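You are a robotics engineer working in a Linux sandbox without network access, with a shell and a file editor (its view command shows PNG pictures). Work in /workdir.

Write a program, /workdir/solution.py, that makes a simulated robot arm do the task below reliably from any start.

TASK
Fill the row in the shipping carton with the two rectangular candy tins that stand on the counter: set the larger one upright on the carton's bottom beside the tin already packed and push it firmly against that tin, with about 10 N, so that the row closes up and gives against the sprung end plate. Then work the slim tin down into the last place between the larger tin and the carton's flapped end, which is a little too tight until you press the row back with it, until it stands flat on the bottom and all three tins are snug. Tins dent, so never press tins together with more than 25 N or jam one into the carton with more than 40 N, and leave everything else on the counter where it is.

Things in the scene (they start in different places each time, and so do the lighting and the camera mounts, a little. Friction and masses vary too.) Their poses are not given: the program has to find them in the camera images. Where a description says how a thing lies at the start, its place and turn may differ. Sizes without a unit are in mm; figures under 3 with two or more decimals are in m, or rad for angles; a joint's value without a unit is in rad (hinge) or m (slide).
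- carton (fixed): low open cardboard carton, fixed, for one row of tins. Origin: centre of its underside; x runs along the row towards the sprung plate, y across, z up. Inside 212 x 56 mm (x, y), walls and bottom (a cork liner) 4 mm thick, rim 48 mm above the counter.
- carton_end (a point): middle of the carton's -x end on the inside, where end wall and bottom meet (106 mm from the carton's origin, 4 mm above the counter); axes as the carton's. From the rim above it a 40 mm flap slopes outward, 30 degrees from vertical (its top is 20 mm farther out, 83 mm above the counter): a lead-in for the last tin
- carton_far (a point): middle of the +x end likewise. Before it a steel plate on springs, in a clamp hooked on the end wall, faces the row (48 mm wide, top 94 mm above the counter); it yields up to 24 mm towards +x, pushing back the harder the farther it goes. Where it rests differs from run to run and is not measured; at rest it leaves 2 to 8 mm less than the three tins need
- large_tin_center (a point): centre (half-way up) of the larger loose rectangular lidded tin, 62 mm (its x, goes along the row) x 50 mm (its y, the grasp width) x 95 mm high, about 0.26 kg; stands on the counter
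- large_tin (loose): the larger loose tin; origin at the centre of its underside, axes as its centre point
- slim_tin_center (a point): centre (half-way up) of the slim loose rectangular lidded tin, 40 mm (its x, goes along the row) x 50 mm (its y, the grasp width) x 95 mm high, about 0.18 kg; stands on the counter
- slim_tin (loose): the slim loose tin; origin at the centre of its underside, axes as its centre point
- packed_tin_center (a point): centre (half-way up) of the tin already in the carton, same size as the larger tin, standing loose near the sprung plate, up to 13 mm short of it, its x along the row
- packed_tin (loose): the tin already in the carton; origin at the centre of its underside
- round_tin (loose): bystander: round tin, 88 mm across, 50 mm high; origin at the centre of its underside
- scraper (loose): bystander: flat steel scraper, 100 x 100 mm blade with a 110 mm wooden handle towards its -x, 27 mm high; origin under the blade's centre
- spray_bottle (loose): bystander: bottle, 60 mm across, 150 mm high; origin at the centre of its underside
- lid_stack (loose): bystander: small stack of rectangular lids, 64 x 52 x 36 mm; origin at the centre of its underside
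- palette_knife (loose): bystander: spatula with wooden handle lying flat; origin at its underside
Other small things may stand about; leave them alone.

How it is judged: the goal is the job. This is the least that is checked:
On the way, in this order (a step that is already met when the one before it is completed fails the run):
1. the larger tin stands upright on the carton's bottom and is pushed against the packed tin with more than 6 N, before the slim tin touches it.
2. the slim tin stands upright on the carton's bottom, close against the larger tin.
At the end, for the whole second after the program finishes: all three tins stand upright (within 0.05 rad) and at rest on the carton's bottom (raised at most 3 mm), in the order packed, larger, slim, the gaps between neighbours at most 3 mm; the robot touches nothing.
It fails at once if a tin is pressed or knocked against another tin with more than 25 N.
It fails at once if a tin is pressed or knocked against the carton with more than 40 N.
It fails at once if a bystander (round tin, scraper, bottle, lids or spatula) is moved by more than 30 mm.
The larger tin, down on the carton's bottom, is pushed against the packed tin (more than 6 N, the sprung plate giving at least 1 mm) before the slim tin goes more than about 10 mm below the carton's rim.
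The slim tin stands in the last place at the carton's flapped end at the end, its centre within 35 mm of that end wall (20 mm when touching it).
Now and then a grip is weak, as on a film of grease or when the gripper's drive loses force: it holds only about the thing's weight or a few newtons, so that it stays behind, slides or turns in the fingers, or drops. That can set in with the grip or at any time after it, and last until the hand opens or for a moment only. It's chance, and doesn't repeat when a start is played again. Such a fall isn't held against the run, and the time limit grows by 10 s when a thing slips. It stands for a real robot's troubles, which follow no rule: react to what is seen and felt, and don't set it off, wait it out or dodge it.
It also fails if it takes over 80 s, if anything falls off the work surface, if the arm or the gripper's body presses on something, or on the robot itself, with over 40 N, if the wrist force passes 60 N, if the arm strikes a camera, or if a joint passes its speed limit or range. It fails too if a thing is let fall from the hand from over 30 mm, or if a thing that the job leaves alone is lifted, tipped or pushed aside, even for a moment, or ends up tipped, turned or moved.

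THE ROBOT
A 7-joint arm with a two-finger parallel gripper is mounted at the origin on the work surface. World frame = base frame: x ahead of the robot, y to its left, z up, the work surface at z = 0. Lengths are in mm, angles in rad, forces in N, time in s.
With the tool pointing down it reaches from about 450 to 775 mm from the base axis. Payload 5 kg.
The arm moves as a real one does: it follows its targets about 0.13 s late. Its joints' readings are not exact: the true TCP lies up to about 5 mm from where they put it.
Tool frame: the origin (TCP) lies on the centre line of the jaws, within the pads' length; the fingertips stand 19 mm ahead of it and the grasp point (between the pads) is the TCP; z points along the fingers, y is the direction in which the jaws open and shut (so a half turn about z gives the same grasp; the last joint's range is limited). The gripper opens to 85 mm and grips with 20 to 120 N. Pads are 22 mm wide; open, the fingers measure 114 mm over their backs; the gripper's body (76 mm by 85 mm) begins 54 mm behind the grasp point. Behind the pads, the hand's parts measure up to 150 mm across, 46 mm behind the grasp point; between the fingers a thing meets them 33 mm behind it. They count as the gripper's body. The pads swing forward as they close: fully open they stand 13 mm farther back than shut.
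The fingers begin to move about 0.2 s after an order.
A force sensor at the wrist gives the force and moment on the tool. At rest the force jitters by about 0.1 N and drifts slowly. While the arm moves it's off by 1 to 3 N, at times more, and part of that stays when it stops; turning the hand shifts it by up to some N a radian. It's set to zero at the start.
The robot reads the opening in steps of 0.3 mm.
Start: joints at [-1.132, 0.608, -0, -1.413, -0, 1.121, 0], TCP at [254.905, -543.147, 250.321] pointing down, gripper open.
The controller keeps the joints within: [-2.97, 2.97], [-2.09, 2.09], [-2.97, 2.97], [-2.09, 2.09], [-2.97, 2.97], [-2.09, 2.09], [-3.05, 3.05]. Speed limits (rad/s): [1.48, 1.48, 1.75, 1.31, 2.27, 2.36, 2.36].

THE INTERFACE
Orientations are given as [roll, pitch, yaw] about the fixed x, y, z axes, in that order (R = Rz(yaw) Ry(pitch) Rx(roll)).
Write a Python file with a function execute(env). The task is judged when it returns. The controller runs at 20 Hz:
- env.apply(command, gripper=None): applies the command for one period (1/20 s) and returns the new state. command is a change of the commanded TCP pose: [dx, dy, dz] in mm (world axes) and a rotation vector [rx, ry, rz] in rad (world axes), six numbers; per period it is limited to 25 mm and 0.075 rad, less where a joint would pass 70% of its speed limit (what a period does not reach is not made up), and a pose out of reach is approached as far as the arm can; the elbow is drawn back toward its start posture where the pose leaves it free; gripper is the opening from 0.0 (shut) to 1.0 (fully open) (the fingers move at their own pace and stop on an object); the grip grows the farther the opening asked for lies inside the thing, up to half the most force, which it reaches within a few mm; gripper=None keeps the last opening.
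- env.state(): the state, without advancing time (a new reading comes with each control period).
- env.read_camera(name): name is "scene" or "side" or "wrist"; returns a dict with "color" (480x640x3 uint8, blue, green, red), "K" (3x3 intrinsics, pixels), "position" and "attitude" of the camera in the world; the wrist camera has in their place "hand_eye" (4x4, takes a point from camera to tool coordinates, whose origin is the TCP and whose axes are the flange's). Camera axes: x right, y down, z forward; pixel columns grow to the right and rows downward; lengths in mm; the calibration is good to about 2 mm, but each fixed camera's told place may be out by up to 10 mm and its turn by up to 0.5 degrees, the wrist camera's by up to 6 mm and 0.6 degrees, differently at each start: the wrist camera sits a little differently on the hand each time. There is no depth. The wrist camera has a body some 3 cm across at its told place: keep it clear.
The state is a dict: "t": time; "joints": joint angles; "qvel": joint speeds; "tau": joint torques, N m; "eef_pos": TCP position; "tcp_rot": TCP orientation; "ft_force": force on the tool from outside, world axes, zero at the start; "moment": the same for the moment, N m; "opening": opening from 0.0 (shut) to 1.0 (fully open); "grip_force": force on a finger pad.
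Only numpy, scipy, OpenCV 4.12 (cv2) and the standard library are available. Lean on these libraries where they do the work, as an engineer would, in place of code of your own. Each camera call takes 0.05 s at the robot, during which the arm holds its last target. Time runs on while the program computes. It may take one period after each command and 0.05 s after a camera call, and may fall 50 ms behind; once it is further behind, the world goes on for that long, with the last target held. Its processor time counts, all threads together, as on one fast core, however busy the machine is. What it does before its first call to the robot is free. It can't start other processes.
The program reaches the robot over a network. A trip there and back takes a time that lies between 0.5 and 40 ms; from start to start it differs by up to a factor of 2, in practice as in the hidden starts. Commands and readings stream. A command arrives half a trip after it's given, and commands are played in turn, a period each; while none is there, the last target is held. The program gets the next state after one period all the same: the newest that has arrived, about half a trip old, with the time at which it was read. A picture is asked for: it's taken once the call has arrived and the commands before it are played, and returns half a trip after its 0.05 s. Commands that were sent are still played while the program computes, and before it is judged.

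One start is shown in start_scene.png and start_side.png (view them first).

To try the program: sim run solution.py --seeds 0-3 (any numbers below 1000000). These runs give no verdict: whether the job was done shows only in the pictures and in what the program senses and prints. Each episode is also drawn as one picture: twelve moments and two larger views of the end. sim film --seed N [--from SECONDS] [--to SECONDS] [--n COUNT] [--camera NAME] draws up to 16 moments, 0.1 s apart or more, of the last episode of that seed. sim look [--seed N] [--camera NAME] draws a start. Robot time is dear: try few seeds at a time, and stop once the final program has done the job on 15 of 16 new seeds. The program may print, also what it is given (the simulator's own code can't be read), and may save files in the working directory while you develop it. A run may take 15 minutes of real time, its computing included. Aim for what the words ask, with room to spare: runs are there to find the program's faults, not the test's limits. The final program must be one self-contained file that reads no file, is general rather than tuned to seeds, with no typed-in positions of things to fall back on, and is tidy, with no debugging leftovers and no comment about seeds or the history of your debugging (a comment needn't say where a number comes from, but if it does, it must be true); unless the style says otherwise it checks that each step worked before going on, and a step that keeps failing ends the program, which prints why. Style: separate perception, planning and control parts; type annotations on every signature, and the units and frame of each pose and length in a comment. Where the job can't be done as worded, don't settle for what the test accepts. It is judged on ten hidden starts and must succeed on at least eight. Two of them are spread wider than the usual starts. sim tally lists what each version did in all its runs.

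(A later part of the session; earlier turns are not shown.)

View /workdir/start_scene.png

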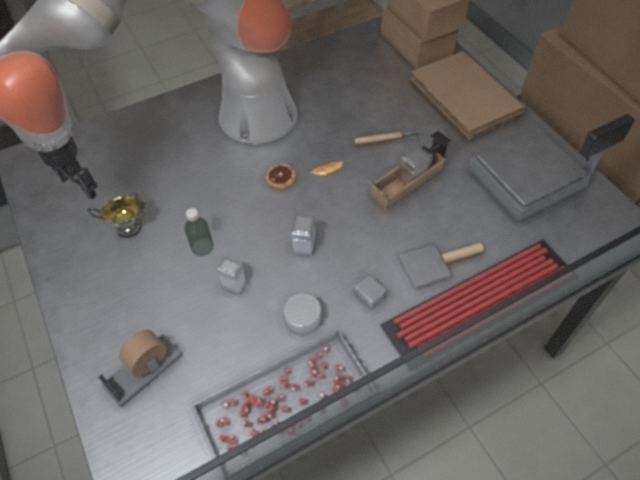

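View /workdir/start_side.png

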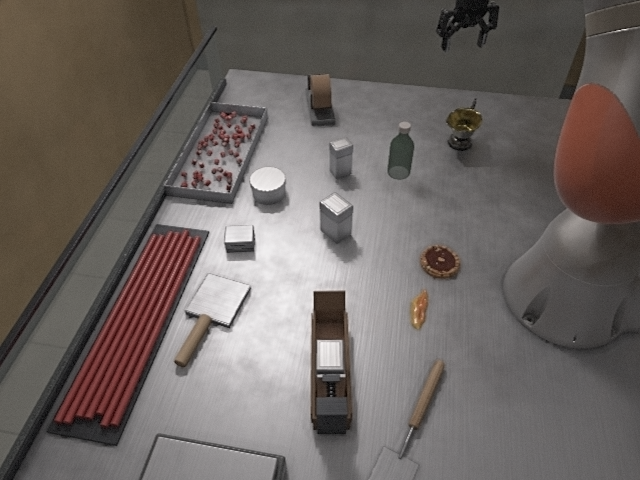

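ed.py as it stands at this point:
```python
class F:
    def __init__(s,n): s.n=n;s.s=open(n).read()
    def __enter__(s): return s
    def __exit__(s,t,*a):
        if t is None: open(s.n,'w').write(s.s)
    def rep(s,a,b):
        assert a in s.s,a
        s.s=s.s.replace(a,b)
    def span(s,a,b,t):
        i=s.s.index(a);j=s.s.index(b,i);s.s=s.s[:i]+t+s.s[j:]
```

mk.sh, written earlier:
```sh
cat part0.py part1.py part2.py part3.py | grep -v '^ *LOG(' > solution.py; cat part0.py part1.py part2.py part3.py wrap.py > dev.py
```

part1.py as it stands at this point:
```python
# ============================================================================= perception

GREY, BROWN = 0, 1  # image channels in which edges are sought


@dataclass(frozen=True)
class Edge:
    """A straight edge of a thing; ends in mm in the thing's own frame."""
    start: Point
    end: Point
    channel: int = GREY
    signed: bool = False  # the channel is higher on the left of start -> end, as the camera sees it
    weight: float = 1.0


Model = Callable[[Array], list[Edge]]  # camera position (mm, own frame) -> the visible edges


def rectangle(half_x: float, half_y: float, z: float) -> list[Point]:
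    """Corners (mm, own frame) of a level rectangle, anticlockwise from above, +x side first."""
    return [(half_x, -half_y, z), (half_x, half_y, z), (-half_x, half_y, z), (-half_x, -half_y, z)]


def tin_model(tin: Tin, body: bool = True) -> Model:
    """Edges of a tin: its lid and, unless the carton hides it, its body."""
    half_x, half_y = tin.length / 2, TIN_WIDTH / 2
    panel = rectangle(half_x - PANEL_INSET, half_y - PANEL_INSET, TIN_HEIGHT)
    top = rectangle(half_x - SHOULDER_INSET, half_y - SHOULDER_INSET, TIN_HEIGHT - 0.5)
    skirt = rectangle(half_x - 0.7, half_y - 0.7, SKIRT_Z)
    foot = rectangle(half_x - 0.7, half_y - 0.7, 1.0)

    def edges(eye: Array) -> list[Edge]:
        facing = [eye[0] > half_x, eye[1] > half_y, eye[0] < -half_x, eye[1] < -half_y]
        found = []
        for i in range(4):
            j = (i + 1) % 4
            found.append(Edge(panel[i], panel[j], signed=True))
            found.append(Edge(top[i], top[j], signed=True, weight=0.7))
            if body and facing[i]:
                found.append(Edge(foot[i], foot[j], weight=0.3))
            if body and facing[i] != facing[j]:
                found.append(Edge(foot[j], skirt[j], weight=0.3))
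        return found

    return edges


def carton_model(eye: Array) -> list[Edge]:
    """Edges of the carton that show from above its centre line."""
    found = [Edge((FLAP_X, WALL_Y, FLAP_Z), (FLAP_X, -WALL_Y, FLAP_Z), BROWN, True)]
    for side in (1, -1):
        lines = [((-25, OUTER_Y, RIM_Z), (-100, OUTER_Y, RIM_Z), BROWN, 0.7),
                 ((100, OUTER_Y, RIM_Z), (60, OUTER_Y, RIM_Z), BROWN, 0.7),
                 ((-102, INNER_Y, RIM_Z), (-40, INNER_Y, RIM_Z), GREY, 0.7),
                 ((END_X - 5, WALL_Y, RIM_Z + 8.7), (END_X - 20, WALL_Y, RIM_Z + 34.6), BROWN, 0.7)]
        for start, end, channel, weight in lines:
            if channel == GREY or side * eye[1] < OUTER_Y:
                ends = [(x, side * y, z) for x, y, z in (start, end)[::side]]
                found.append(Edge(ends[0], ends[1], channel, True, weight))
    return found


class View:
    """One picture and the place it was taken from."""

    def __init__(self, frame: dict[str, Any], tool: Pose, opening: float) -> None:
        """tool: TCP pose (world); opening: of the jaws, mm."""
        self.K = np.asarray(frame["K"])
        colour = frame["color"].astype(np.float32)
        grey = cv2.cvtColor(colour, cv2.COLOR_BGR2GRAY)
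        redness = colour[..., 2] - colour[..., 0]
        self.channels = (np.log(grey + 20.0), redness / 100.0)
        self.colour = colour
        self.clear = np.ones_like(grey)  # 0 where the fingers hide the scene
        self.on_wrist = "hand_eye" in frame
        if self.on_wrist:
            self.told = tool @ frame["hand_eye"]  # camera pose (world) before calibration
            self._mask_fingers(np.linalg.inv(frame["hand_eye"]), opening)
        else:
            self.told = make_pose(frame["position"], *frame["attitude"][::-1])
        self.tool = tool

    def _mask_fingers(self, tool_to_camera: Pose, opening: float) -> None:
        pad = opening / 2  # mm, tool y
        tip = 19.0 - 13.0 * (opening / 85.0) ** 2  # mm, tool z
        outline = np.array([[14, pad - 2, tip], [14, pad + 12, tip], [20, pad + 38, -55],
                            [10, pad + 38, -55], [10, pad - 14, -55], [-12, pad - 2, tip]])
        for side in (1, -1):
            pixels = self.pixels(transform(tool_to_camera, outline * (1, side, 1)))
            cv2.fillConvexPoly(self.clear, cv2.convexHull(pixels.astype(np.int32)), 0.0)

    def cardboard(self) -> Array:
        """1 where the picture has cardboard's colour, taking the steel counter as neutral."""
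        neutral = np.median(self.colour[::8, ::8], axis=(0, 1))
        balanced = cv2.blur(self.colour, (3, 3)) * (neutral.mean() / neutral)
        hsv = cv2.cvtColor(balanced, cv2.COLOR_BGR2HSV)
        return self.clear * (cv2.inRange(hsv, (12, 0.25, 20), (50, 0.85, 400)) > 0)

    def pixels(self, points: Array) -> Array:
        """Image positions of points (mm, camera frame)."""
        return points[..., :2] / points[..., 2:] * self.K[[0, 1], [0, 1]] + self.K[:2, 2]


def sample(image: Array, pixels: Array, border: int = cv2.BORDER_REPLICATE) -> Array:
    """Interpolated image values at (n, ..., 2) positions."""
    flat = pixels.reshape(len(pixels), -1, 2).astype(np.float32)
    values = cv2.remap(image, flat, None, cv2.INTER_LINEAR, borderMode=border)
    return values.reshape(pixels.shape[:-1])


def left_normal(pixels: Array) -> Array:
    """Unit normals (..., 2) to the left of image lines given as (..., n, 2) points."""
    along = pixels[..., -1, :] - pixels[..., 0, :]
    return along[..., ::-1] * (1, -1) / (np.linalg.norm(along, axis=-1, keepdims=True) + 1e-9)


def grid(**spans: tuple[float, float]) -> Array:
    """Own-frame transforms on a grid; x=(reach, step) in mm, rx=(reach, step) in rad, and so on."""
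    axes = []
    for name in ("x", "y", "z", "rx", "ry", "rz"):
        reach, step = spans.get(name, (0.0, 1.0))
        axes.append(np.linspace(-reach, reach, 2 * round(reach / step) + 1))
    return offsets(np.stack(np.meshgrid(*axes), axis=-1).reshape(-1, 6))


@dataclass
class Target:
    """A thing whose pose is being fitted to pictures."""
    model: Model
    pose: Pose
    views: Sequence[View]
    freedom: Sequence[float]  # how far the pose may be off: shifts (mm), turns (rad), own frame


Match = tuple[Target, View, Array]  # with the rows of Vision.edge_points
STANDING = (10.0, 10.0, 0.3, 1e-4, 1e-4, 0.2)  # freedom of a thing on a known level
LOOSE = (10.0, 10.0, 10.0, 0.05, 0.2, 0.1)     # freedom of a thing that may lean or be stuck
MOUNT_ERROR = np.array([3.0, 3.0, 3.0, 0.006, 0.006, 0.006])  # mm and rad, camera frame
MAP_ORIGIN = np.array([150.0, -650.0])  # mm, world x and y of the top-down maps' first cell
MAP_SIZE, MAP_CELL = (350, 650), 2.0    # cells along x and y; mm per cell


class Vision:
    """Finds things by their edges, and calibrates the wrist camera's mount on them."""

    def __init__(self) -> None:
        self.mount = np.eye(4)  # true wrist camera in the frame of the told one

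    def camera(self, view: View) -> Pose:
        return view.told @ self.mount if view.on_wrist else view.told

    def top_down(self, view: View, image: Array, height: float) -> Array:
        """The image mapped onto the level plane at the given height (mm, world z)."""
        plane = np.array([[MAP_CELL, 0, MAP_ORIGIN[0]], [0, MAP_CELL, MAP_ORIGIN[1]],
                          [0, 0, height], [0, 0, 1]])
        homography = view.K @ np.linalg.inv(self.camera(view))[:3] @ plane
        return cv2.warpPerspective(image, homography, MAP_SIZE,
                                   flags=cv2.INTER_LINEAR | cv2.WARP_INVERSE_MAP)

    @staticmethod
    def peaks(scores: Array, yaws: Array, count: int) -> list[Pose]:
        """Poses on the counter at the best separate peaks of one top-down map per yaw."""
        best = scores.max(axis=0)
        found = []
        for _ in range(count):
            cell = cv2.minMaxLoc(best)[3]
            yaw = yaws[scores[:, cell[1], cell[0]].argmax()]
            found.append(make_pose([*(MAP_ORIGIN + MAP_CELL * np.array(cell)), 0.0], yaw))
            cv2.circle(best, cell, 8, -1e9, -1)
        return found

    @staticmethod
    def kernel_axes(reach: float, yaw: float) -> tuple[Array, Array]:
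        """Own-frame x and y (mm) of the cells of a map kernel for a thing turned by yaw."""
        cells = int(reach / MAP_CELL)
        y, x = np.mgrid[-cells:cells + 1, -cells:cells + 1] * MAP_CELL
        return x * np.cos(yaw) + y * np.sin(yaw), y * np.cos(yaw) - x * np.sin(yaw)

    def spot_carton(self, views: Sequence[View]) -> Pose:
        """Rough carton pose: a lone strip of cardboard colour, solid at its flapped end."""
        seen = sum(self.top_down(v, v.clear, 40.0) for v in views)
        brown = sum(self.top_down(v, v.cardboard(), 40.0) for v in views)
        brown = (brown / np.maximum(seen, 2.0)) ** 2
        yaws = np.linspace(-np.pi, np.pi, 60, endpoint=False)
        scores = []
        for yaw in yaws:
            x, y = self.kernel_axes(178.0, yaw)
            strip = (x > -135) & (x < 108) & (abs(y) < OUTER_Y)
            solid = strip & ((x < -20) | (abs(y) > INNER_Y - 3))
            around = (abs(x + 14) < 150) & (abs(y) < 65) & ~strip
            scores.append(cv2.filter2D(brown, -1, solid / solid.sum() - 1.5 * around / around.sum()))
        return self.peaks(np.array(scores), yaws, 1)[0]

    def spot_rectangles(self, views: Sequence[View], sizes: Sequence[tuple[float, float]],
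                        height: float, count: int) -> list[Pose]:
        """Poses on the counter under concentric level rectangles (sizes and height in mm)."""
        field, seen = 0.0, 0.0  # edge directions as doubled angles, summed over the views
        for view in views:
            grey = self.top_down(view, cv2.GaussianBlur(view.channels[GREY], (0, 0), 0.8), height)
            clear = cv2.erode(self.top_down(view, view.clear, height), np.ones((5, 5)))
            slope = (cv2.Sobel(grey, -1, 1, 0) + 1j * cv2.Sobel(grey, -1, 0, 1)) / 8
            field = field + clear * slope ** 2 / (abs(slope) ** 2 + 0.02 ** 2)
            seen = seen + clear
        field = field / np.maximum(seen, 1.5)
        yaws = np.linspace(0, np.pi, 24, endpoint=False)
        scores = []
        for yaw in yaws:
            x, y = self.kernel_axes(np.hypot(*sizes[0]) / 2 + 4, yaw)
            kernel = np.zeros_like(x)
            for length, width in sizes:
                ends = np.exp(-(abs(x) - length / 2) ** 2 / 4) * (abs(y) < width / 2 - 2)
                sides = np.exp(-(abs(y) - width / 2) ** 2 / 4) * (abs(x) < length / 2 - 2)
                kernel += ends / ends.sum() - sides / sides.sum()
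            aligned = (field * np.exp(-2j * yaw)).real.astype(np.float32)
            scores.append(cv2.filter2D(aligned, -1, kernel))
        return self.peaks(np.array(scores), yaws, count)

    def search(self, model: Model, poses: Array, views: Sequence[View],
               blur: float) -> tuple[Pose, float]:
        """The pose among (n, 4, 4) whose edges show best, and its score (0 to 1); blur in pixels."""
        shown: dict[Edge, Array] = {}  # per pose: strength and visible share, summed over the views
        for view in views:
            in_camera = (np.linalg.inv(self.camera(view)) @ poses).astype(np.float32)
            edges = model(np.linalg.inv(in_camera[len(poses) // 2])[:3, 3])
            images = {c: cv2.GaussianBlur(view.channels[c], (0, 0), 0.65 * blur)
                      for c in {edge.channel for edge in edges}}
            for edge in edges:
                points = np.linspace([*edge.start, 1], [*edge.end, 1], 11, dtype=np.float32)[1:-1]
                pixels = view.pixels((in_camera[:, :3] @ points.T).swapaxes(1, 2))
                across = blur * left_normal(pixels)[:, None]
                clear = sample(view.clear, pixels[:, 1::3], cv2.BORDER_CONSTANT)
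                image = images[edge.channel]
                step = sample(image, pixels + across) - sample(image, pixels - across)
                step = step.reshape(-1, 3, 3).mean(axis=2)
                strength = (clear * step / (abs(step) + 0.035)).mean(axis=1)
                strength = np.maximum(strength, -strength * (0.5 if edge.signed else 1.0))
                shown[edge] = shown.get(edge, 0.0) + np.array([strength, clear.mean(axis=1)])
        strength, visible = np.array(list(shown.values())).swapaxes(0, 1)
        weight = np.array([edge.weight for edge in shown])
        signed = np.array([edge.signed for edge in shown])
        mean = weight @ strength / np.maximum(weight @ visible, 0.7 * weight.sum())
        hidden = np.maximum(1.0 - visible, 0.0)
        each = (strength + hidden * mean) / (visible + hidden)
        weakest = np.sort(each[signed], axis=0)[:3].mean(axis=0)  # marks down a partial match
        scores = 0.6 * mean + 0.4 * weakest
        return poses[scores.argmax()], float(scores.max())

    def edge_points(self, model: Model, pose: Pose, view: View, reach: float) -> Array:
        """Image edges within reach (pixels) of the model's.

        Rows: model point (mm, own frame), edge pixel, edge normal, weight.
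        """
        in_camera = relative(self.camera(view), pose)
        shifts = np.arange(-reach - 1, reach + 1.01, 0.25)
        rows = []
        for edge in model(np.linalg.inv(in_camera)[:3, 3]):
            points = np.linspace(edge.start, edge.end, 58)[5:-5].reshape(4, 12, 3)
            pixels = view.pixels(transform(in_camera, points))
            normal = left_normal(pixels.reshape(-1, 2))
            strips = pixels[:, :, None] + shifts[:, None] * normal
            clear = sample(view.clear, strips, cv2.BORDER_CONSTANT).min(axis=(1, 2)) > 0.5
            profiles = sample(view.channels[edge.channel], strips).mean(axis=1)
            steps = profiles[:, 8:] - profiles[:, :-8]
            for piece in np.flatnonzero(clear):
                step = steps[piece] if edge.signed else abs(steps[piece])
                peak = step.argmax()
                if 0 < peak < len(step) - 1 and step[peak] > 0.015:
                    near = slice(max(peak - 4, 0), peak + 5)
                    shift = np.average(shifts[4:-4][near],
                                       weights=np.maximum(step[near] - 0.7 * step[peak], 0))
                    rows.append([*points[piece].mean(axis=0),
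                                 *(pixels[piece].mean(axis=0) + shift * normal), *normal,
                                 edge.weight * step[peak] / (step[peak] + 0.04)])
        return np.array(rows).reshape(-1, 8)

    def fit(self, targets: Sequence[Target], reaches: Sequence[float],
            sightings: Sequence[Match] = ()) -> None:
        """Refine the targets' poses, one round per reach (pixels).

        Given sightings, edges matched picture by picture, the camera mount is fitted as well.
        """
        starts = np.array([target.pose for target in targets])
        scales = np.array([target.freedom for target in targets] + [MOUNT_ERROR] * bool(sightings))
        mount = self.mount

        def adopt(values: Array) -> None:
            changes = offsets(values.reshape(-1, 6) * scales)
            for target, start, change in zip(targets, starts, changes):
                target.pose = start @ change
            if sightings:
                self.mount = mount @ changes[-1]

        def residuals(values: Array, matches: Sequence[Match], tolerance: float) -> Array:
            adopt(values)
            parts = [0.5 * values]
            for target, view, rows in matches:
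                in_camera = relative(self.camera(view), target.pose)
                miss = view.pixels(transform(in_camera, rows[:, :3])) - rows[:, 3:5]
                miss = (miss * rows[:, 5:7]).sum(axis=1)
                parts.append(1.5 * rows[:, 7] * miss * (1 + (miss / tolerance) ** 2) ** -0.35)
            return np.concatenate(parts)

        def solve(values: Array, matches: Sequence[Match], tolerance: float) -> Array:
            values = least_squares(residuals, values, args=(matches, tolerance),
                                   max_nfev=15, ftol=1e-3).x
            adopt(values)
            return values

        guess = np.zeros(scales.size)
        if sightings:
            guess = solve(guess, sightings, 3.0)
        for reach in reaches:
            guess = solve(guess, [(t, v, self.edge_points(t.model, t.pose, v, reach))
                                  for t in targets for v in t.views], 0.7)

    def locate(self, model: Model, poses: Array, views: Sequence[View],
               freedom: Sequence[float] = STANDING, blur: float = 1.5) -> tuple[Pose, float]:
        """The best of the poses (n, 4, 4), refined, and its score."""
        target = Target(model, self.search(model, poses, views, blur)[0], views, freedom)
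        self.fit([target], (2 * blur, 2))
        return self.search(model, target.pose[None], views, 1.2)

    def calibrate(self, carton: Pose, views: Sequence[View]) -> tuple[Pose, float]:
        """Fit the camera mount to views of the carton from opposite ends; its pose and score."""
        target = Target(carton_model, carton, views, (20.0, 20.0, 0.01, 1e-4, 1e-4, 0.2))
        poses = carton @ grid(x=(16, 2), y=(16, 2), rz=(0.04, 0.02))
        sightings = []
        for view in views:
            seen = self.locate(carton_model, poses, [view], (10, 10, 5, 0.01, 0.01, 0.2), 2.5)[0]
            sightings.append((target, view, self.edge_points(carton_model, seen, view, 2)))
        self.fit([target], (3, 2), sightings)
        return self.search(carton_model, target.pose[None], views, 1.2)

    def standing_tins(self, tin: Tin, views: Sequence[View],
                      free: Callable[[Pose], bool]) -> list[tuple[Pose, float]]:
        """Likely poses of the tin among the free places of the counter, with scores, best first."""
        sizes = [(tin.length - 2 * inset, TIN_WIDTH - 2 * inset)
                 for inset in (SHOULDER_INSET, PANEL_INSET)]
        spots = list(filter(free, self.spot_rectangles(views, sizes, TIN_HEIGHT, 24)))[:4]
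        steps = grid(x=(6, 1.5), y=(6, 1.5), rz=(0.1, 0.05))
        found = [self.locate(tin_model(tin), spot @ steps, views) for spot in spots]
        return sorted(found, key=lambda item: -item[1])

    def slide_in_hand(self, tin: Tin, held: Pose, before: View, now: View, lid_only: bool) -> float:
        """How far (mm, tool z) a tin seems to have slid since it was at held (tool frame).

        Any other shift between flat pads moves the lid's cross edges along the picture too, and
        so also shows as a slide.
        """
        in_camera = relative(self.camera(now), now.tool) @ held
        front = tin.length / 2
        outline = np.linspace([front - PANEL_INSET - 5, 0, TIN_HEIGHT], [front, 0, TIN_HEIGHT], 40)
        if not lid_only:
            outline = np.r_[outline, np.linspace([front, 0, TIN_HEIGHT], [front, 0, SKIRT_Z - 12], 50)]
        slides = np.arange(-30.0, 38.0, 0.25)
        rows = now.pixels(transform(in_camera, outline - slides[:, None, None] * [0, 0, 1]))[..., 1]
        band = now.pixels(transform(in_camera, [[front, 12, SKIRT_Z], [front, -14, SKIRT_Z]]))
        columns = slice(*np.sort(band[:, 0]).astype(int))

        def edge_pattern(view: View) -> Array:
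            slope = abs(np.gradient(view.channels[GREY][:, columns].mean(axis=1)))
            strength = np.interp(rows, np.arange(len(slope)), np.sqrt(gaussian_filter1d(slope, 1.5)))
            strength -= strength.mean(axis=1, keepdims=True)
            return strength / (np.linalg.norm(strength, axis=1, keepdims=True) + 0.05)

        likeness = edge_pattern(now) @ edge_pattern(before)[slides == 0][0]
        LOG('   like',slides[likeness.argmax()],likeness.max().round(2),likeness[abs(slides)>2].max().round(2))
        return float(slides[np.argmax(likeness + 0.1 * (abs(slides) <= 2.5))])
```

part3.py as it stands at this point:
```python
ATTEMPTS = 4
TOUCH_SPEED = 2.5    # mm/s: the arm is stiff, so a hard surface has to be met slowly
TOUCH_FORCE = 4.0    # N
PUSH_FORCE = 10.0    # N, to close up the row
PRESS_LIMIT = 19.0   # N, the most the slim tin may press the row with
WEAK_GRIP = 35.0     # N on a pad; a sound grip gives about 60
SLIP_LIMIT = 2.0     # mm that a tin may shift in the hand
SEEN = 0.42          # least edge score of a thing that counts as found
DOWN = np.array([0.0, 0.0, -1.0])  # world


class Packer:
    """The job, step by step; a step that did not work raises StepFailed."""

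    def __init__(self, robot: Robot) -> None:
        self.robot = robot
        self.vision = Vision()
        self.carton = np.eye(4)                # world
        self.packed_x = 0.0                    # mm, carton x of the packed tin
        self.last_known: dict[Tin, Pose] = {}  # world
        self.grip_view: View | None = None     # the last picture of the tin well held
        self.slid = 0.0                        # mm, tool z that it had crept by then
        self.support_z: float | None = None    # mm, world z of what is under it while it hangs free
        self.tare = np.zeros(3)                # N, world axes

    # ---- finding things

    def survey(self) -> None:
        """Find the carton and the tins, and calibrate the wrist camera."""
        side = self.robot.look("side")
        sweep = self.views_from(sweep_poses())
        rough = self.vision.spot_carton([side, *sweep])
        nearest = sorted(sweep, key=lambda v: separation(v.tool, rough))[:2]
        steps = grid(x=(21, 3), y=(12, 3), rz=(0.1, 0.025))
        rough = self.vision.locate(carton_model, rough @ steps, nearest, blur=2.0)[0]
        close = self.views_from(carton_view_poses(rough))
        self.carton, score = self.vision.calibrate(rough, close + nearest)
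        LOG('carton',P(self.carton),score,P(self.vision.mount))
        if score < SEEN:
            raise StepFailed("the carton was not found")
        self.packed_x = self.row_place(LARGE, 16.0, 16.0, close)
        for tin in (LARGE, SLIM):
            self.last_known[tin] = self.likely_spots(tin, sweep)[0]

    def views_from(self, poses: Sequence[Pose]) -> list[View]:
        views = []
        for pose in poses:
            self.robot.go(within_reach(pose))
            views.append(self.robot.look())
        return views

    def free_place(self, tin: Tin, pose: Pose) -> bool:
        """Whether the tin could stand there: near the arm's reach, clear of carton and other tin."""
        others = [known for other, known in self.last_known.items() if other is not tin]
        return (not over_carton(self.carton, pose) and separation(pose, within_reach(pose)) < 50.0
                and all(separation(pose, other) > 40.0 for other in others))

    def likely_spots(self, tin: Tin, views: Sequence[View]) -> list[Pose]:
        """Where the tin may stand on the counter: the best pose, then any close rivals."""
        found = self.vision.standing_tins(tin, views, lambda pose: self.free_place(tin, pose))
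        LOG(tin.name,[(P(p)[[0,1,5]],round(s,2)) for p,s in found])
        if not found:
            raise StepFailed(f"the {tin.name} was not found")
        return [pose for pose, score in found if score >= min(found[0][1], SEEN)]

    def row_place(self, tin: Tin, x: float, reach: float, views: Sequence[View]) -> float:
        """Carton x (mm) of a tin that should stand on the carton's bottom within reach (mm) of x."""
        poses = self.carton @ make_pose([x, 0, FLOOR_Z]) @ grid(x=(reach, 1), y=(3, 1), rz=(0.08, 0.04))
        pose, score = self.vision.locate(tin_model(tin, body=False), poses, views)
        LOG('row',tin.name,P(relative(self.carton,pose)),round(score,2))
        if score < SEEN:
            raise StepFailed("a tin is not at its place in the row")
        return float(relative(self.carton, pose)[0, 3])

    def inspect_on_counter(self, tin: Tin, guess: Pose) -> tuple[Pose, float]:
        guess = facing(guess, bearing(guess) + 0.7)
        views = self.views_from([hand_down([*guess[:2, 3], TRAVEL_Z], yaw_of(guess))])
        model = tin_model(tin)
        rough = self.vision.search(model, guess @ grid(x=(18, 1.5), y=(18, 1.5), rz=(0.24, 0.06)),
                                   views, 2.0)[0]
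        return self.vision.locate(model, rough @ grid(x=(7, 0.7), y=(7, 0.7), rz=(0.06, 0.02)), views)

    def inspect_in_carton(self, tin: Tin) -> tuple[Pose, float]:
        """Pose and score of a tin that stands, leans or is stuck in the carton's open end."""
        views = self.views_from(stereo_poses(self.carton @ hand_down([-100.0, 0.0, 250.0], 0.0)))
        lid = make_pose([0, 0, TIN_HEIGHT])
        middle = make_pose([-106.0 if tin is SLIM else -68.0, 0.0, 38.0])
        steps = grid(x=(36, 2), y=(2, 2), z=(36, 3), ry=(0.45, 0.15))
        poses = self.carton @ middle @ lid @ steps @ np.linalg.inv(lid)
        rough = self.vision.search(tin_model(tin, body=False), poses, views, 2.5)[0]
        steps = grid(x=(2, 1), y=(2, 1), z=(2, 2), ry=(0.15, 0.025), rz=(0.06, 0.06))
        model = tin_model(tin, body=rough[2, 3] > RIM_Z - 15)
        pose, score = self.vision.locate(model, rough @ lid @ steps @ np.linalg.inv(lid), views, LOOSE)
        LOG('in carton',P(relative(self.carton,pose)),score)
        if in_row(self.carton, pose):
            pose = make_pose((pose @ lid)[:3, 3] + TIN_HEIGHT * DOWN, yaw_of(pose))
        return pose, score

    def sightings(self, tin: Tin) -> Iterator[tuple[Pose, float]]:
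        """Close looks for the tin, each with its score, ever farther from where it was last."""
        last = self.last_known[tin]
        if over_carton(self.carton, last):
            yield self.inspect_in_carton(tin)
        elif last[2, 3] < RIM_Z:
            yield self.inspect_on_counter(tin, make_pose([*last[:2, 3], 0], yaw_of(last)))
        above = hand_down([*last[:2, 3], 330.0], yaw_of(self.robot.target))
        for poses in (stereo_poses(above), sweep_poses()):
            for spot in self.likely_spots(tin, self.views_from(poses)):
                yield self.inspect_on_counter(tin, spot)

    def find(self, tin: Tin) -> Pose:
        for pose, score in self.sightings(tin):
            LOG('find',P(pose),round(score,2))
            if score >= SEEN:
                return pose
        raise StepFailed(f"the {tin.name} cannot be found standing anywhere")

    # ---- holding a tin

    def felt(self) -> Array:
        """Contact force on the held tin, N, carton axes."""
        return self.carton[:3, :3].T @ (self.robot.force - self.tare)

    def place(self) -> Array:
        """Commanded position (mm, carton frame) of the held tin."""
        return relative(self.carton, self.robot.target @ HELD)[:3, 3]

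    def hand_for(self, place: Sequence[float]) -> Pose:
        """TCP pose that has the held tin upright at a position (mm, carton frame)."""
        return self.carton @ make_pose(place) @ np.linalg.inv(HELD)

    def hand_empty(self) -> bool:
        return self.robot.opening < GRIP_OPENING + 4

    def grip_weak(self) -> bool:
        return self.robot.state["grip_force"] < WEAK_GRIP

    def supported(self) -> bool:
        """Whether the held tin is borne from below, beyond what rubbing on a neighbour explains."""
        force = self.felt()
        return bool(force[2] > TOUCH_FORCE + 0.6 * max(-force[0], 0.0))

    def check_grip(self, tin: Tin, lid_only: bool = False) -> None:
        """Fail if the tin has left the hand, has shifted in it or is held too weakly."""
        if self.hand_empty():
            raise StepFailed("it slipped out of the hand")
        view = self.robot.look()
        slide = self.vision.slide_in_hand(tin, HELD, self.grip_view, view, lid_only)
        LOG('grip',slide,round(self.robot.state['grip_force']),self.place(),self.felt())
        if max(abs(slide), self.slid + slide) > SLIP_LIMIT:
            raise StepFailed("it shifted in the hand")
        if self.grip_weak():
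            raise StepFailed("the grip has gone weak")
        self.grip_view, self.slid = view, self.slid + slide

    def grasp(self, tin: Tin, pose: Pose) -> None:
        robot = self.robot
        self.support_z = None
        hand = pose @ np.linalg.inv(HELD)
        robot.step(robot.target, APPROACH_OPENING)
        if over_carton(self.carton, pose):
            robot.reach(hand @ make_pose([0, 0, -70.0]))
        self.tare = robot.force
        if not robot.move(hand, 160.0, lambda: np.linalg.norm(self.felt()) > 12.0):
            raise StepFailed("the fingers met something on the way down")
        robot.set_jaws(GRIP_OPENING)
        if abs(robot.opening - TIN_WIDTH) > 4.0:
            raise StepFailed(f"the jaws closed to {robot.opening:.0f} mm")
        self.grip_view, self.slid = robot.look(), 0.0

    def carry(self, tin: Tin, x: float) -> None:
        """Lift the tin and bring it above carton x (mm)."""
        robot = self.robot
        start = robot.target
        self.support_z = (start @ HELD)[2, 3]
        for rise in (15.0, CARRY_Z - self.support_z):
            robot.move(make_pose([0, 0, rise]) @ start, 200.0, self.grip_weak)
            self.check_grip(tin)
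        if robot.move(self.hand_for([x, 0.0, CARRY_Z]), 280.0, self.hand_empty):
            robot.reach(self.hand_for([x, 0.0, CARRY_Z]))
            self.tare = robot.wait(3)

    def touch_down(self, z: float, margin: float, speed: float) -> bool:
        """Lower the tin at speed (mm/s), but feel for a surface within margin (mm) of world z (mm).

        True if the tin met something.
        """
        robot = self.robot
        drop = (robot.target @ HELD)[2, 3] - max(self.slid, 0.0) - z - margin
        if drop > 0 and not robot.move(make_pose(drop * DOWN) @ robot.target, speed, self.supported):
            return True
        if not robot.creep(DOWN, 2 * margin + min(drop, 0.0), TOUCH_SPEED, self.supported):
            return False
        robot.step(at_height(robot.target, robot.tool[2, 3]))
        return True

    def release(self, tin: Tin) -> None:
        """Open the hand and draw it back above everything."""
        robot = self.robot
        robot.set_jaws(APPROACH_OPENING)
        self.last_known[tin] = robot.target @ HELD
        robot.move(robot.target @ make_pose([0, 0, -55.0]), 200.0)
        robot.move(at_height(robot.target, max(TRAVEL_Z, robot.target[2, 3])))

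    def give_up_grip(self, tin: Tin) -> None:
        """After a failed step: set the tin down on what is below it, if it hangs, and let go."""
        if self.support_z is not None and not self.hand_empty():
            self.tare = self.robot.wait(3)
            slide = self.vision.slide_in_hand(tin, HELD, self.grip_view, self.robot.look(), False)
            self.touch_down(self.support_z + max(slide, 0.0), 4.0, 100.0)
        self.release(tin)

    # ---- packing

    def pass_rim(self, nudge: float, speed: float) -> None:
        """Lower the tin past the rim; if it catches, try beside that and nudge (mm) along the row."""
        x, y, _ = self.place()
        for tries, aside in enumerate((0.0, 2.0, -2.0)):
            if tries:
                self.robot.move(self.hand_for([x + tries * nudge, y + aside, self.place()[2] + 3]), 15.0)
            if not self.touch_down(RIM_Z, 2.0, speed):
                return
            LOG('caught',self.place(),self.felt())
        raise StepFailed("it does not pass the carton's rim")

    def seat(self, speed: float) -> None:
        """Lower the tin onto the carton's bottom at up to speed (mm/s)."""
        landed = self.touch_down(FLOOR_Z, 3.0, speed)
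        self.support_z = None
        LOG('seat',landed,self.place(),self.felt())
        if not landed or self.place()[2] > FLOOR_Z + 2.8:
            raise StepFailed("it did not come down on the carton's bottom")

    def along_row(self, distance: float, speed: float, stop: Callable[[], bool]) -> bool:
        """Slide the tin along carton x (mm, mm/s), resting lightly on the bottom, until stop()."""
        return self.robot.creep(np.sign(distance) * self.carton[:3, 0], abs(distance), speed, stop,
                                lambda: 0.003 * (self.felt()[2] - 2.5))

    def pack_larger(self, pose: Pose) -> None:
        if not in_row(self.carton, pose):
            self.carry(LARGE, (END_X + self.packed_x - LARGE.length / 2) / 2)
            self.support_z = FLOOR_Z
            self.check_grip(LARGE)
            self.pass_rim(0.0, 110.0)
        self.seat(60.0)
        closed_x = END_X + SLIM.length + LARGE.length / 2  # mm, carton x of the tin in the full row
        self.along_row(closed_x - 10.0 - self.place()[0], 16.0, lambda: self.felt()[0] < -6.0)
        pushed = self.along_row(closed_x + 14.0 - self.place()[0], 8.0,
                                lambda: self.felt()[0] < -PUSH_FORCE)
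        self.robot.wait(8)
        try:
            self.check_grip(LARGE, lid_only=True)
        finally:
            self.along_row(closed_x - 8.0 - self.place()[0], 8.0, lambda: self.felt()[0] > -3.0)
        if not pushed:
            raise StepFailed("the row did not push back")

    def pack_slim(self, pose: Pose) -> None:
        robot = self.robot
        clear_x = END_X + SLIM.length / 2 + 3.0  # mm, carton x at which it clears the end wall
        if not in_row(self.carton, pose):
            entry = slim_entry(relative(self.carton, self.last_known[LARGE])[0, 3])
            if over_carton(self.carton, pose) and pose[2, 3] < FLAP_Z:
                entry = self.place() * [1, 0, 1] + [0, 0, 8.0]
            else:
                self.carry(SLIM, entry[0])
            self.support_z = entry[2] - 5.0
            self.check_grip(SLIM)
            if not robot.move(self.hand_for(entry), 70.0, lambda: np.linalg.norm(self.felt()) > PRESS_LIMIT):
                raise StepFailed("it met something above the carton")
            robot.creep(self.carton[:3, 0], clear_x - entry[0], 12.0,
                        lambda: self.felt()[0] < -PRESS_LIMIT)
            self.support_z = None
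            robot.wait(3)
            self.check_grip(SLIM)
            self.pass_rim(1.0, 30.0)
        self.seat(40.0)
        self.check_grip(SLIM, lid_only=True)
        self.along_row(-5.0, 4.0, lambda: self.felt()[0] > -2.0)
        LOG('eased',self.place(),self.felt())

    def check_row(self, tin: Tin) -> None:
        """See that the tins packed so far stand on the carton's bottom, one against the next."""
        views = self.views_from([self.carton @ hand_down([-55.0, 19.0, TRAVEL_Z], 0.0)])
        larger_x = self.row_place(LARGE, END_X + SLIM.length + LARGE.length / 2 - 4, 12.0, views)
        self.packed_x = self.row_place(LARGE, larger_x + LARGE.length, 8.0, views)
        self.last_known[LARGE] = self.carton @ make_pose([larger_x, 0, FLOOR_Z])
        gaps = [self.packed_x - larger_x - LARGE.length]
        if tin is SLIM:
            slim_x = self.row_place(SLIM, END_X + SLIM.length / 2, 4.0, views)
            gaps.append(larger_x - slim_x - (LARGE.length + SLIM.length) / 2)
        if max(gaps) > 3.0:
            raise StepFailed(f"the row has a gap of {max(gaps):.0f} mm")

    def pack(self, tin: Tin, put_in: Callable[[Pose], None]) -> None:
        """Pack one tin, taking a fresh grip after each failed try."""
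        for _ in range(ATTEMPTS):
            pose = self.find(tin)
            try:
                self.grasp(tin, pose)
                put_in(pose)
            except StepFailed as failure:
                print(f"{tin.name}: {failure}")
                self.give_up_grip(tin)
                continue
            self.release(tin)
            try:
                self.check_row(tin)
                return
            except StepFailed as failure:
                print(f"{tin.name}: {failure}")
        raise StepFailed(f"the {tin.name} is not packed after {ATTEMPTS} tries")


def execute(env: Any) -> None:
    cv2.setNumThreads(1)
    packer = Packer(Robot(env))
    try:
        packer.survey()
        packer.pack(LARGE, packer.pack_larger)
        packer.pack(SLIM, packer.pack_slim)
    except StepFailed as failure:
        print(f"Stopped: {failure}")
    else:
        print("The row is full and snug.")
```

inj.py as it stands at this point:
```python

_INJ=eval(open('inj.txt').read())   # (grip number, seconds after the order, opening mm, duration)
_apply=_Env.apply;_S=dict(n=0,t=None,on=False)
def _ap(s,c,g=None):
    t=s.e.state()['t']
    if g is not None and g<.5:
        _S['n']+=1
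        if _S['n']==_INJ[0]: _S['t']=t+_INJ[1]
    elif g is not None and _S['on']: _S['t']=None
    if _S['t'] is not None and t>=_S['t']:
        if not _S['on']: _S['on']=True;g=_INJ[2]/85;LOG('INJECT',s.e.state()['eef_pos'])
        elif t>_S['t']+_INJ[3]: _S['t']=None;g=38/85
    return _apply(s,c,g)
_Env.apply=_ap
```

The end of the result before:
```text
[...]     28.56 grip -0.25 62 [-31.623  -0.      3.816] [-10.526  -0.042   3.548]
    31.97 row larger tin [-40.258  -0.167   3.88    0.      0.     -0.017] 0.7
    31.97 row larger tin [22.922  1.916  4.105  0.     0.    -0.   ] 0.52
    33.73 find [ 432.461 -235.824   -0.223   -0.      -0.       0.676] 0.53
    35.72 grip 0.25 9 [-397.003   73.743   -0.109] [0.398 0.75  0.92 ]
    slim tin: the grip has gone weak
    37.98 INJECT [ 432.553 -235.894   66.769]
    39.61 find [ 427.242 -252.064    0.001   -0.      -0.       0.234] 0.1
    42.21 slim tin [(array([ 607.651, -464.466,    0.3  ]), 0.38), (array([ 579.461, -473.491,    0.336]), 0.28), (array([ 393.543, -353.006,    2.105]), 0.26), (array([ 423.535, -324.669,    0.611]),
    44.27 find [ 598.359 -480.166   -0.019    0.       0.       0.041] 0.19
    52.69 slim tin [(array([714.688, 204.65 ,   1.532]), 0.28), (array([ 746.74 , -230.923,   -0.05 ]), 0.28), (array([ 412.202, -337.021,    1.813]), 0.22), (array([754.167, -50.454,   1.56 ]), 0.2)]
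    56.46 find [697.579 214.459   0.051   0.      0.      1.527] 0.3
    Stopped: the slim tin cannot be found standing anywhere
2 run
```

```bash
cd /workdir; python3 - <<'E'
from ed import F
with F('part1.py') as f:
    f.rep("        mean = weight @ strength / np.maximum(weight @ visible, 0.7 * weight.sum())","        expected = 0.7 * weight.sum() * min(len(views), 2)\n        mean = weight @ strength / np.maximum(weight @ visible, expected)")
with F('part3.py') as f:
    f.rep("        return self.robot.opening < GRIP_OPENING + 4\n",'        return self.robot.opening < TIN_WIDTH - 4.0 or self.robot.state["grip_force"] < 0.5\n')
    f.span("        robot = self.robot\n        drop =","    def release",'''        def stop() -> bool:
            return self.supported() or self.hand_empty() or (firm and self.grip_weak())

        robot = self.robot
        drop = (robot.target @ HELD)[2, 3] - max(self.slid, 0.0) - z - margin
        stopped = drop > 0 and not robot.move(make_pose(drop * DOWN) @ robot.target, speed, stop)
        if not stopped and not robot.creep(DOWN, 2 * margin + min(drop, 0.0), TOUCH_SPEED, stop):
            return False
        robot.step(at_height(robot.target, robot.tool[2, 3] + (10.0 if self.hand_empty() else 0.0)))
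        if firm and self.grip_weak():
            raise StepFailed("the grip failed on the way down")
        return True

''')
    f.rep("margin: float, speed: float) -> bool:","margin: float, speed: float, firm: bool = True) -> bool:")
    f.rep("        True if the tin met something.\n","        True if the tin met something.  With firm, a grip that goes weak fails the step.\n")
    f.span("        if self.support_z is not None and","        self.release(tin)\n\n    # ---- packing",'''        self.robot.wait(3)
        if self.support_z is not None and not self.hand_empty():
            self.tare = self.robot.wait(2)
            slide = self.vision.slide_in_hand(tin, HELD, self.grip_view, self.robot.look(), False)
            LOG('set down',slide)
            self.touch_down(self.support_z + max(slide, 0.0), 3.0, 80.0, firm=False)
''')
    f.rep("            self.last_known[tin] = self.likely_spots(tin, sweep)[0]","            self.last_known[tin], *self.rivals[tin] = self.likely_spots(tin, sweep)")
    f.rep("        self.grip_view: View","        self.rivals: dict[Tin, list[Pose]] = {}  # world: other places the survey thought likely\n        self.grip_view: View")
    f.rep("        above = hand_down","        while self.rivals[tin]:\n            yield self.inspect_on_counter(tin, self.rivals[tin].pop(0))\n        above = hand_down")
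    f.rep("            if score >= SEEN:\n","            if score >= SEEN:\n                self.rivals[tin].clear()\n")
with F('inj.py') as f:
    f.span("    if g is not None and g<.5","    if _S['t'] is not None and t",'''    st=s.e.state()
    if g is not None: _S['t']=None
    if g is not None and g<.5 and not _S['on'] and _S['n']==_INJ[0]: _S['t']=t+_INJ[1]
''')
    f.s+='''_pack=Packer.pack
def _p(s,*a): _S['n']+=1;_pack(s,*a)
Packer.pack=_p
'''
E
sh mk.sh
flt(){ grep -v ' like \|drawn' | cut -c1-200; }
echo "(1,3.0,53,.2)">inj.txt; sim run drop_test.py --seeds 4 | flt;echo "(2,3.0,53,.2)">inj.txt; sim run drop_test.py --seeds 7,9 | flt; ls -t pics | head -3
```

```text
seed 4: ran (73.57 s, 2.68 s of it while the program computed)
  peaks (forces smoothed over 0.04 s; joint_speed as a share of its limit): {'wrist_N': 17.12, 'joint_speed': 0.61}
  printed:
    0.06 file 378605
    13.55 carton [426.6   131.798  -0.138   0.      0.      1.825] 0.7392995395341899 [-0.045  1.734 -2.402  0.     0.001  0.004]
    13.55 row larger tin [18.763 -0.4    3.789 -0.    -0.    -0.012] 0.77
    14.12 larger tin [(array([ 501.445, -185.551,    2.016]), 0.68), (array([ 469.607, -314.857,    2.29 ]), 0.41), (array([ 473.819, -302.777,    0.714]), 0.31), (array([ 505.242, -195.689,    0.439]
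    14.62 slim tin [(array([ 465.612, -309.922,    0.717]), 0.67), (array([ 253.653, -485.709,    3.06 ]), 0.25), (array([505.859, 387.244,  -0.005]), 0.24), (array([475.237, 566.053,   2.484]), 0.24)
    18.23 find [ 501.668 -185.372   -0.141    0.      -0.      -1.115] 0.73
    20.35 grip 0.0 62 [-325.855    7.135   14.996] [ 0.32   0.412 -1.337]
    21.21 grip 0.25 62 [-325.855    7.135  120.138] [-0.192  0.108 -1.37 ]
    22.51 INJECT [ 482.799 -103.973  190.846]
    larger tin: it slipped out of the hand
    26.71 larger tin [(array([494.126, -73.05 ,   0.288]), 0.66), (array([506.482, -76.198,   1.849]), 0.29), (array([477.519, -27.856,   1.866]), 0.17), (array([ 363.79 , -267.144,    2.842]), 0.15)]
    27.97 find [494.285 -72.595  -0.342   0.      0.      0.292] 0.62
    30.08 grip 0.0 62 [-214.847  -14.091   14.796] [ 0.332  0.007 -1.872]
    30.94 grip 0.0 62 [-214.847  -14.09   120.138] [-0.445 -0.258 -1.527]
    33.15 grip -0.5 62 [-59.119  -0.    120.   ] [-0.02   0.111  0.048]
    38.20 seat True [-59.118  -0.      3.93 ] [ 1.517  2.063 10.947]
    41.51 grip -6.25 62 [-29.656  -0.      3.868] [-10.765  -0.161   2.15 ]
    larger tin: it shifted in the hand
    46.33 in carton [-30.578  -0.579   4.667  -0.016  -0.089  -0.003] 0.7869054386428757
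    46.33 find [435.435  93.794   4.141   0.      0.      1.822] 0.79
    48.79 seat True [-39.005   1.01    4.509] [ 0.359  2.611 17.055]
    51.26 grip 0.0 62 [-32.41    1.01    4.502] [-10.401  -0.517   2.432]
    53.92 row larger tin [-39.332   1.43    3.908  -0.     -0.      0.   ] 0.83
    53.92 row larger tin [23.229 -0.142  3.618 -0.    -0.    -0.004] 0.78
    55.80 find [ 465.545 -309.562   -0.206   -0.      -0.       0.736] 0.59
    57.93 grip 0.0 62 [-436.963   73.338   14.932] [-0.79  -0.323 -0.851]
    58.80 grip 0.25 62 [-436.964   73.338  120.137] [0.245 0.389 0.007]
    61.27 grip -0.5 62 [-94.332   0.    120.   ] [ 0.114 -0.066 -0.167]
    63.58 grip 0.25 62 [-83.     -0.     67.627] [-9.687 -0.564  1.869]
    69.13 seat True [-83.     -0.      3.806] [-8.978  3.353 18.502]
    69.20 grip -0.25 63 [-83.     -0.      3.806] [-8.969  2.32  10.426]
    69.95 eased [-86.     -0.      3.837] [-0.211 -0.579  2.883]
    72.27 row larger tin [-34.328   1.171   3.757  -0.     -0.     -0.   ] 0.83
    72.27 row larger tin [28.109 -0.346  3.638 -0.     0.    -0.003] 0.78
    72.27 row slim tin [-85.738   0.304   3.94    0.     -0.     -0.   ] 0.83
    The row is full and snug.
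1 run
seed 7: ran (66.7 s, 3.06 s of it while the program computed)
  peaks (forces smoothed over 0.04 s; joint_speed as a share of its limit): {'wrist_N': 11.34, 'joint_speed': 0.68}
  printed:
    0.06 file 344058
    13.53 carton [566.388 235.917   0.076  -0.     -0.      1.437] 0.7205998441827342 [ 2.121  0.059  3.288  0.006 -0.003  0.004]
    13.53 row larger tin [17.928 -0.181  4.25  -0.     0.    -0.009] 0.81
    14.09 larger tin [(array([492.512, -40.862,   0.923]), 0.64), (array([ 752.196, -223.306,    1.566]), 0.36), (array([523.232, 439.278,   0.027]), 0.29), (array([ 595.099, -385.604,    2.724]), 0.2
    14.59 slim tin [(array([ 597.168, -386.3  ,    1.145]), 0.63), (array([714.07 , 173.22 ,   0.003]), 0.34), (array([517.33 , 438.978,   0.02 ]), 0.23), (array([475.936, -80.484,   1.177]), 0.22)]
    15.97 find [492.057 -40.751  -0.08   -0.      0.      0.927] 0.62
    18.00 grip 1.75 18 [-284.098   36.82     0.282] [-0.01   0.216  2.837]
    larger tin: the grip has gone weak
    18.32 set down 0.25
    21.63 find [491.787 -40.624  -0.292  -0.     -0.      0.931] 0.62
    23.66 grip 1.5 22 [-284.019   37.099    0.075] [-0.104  0.549  2.792]
    larger tin: the grip has gone weak
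    23.98 set down 0.25
    26.15 find [491.642 -40.427  -0.215  -0.     -0.      0.939] 0.61
    28.27 grip 0.0 62 [-283.836   37.289   14.709] [ 0.904 -0.466 -1.023]
    29.14 grip 0.0 62 [-283.836   37.289  119.924] [-0.08  -0.02  -1.063]
    30.96 grip 0.25 62 [-59.536   0.    120.   ] [0.009 0.084 0.031]
    35.81 seat True [-59.536   0.      4.465] [-1.414  2.371 10.498]
    38.62 grip 0.0 63 [-33.8     0.      4.656] [-10.644  -0.133   4.801]
    41.78 row larger tin [-41.532   0.026   3.758  -0.     -0.     -0.006] 0.83
    41.78 row larger tin [20.945  0.076  3.527  0.    -0.    -0.003] 0.83
    44.35 find [ 595.765 -386.711   -0.19    -0.       0.       1.139] 0.64
    46.48 grip 0.0 64 [-613.175 -112.009   14.735] [-0.206 -0.175 -1.149]
    47.34 grip 0.0 64 [-613.175 -112.009  119.924] [ 0.123 -0.484  0.178]
    48.64 INJECT [ 580.52  -192.212  191.001]
    slim tin: it slipped out of the hand
    52.98 slim tin [(array([639.212, -16.321,   2.911]), 0.27), (array([504.488, -52.247,   1.276]), 0.26), (array([489.202, -48.504,   1.257]), 0.24), (array([470.465, -44.089,   2.931]), 0.2)]
    55.04 find [648.966 -16.637   0.078   0.      0.     -0.239] 0.29
    63.29 slim tin [(array([714.117, 173.285,   0.007]), 0.34), (array([718.855, 222.033,   0.008]), 0.29), (array([517.178, 433.968,   1.579]), 0.22), (array([674.275, 441.035,   0.031]), 0.22)]
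    65.40 find [714.131 194.468  -0.002  -0.     -0.     -0.043] 0.24
    Stopped: the slim tin cannot be found standing anywhere
seed 9: ran (58.26 s, 3.26 s of it while the program computed)
  peaks (forces smoothed over 0.04 s; joint_speed as a share of its limit): {'wrist_N': 10.6, 'joint_speed': 0.65}
  printed:
    0.06 file 375848
    13.59 carton [484.687 164.505  -0.01    0.      0.      1.625] 0.7577760188630686 [-2.336 -1.09   3.218 -0.006 -0.002 -0.001]
    13.59 row larger tin [16.78   1.346  4.204 -0.     0.     0.01 ] 0.62
    14.16 larger tin [(array([525.12 , -64.466,   1.981]), 0.53), (array([517.911, 443.952,   1.577]), 0.41), (array([665.318, 444.903,   1.559]), 0.32), (array([ 431.929, -235.113,    2.26 ]), 0.3)]
    14.68 slim tin [(array([ 432.334, -236.166,    0.673]), 0.48), (array([512.834, 449.546,   0.013]), 0.36), (array([504.928, -24.78 ,   1.961]), 0.23), (array([ 446.608, -275.386,    1.912]), 0.21)
    15.95 find [526.67  -65.289  -0.298  -0.     -0.      1.983] 0.58
    18.07 grip 0.0 62 [-231.736  -29.432   14.712] [-0.649 -0.133 -1.886]
    18.93 grip 0.0 62 [-231.736  -29.432  120.01 ] [ 0.459  0.26  -1.127]
    20.44 grip 0.0 62 [-60.11   0.   120.  ] [0.145 0.111 0.039]
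    25.54 seat True [-60.11  -0.     3.7 ] [-2.039  2.837 12.733]
    28.70 grip -0.25 63 [-31.23   -0.      3.827] [-10.676  -0.146   3.499]
    32.01 row larger tin [-39.752  -0.173   3.888   0.      0.     -0.016] 0.7
    32.01 row larger tin [22.57   1.849  3.816  0.    -0.    -0.003] 0.43
    33.73 find [ 432.919 -235.416   -0.251   -0.      -0.       0.67 ] 0.45
    35.86 grip 0.0 62 [-396.517   73.427   14.758] [ 0.099  0.664 -1.586]
    36.73 grip 0.25 62 [-396.517   73.427  120.01 ] [ 0.33   0.368 -0.947]
    37.98 INJECT [474.805 -12.413 190.923]
    slim tin: it slipped out of the hand
    41.79 in carton [-46.206   1.923   9.784   0.022  -0.337  -0.034] 0.3779003764484442
    41.79 find [485.278 118.262   9.774   0.022  -0.337   1.592] 0.38
    44.38 slim tin [(array([650.29 , -18.829,  -0.004]), 0.19), (array([638.414, -21.137,  -0.227]), 0.17), (array([692.367, 115.587,   1.428]), 0.16), (array([645.755, 117.859,   1.426]), 0.15)]
    46.55 find [636.906 -21.718  -0.004  -0.      0.     -0.017] 0.14
    54.83 slim tin [(array([512.783, 449.407,   0.013]), 0.35), (array([ 746.704, -231.091,   -0.073]), 0.28), (array([714.468, 219.466,   1.559]), 0.24), (array([753.581, -51.207,   1.428]), 0.21)]
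    56.96 find [496.251 466.314   0.091   0.      0.      0.006] 0.21
    Stopped: the slim tin cannot be found standing anywhere
2 run
film_22_9.png
film_22_7.png
film_20_4.png
```

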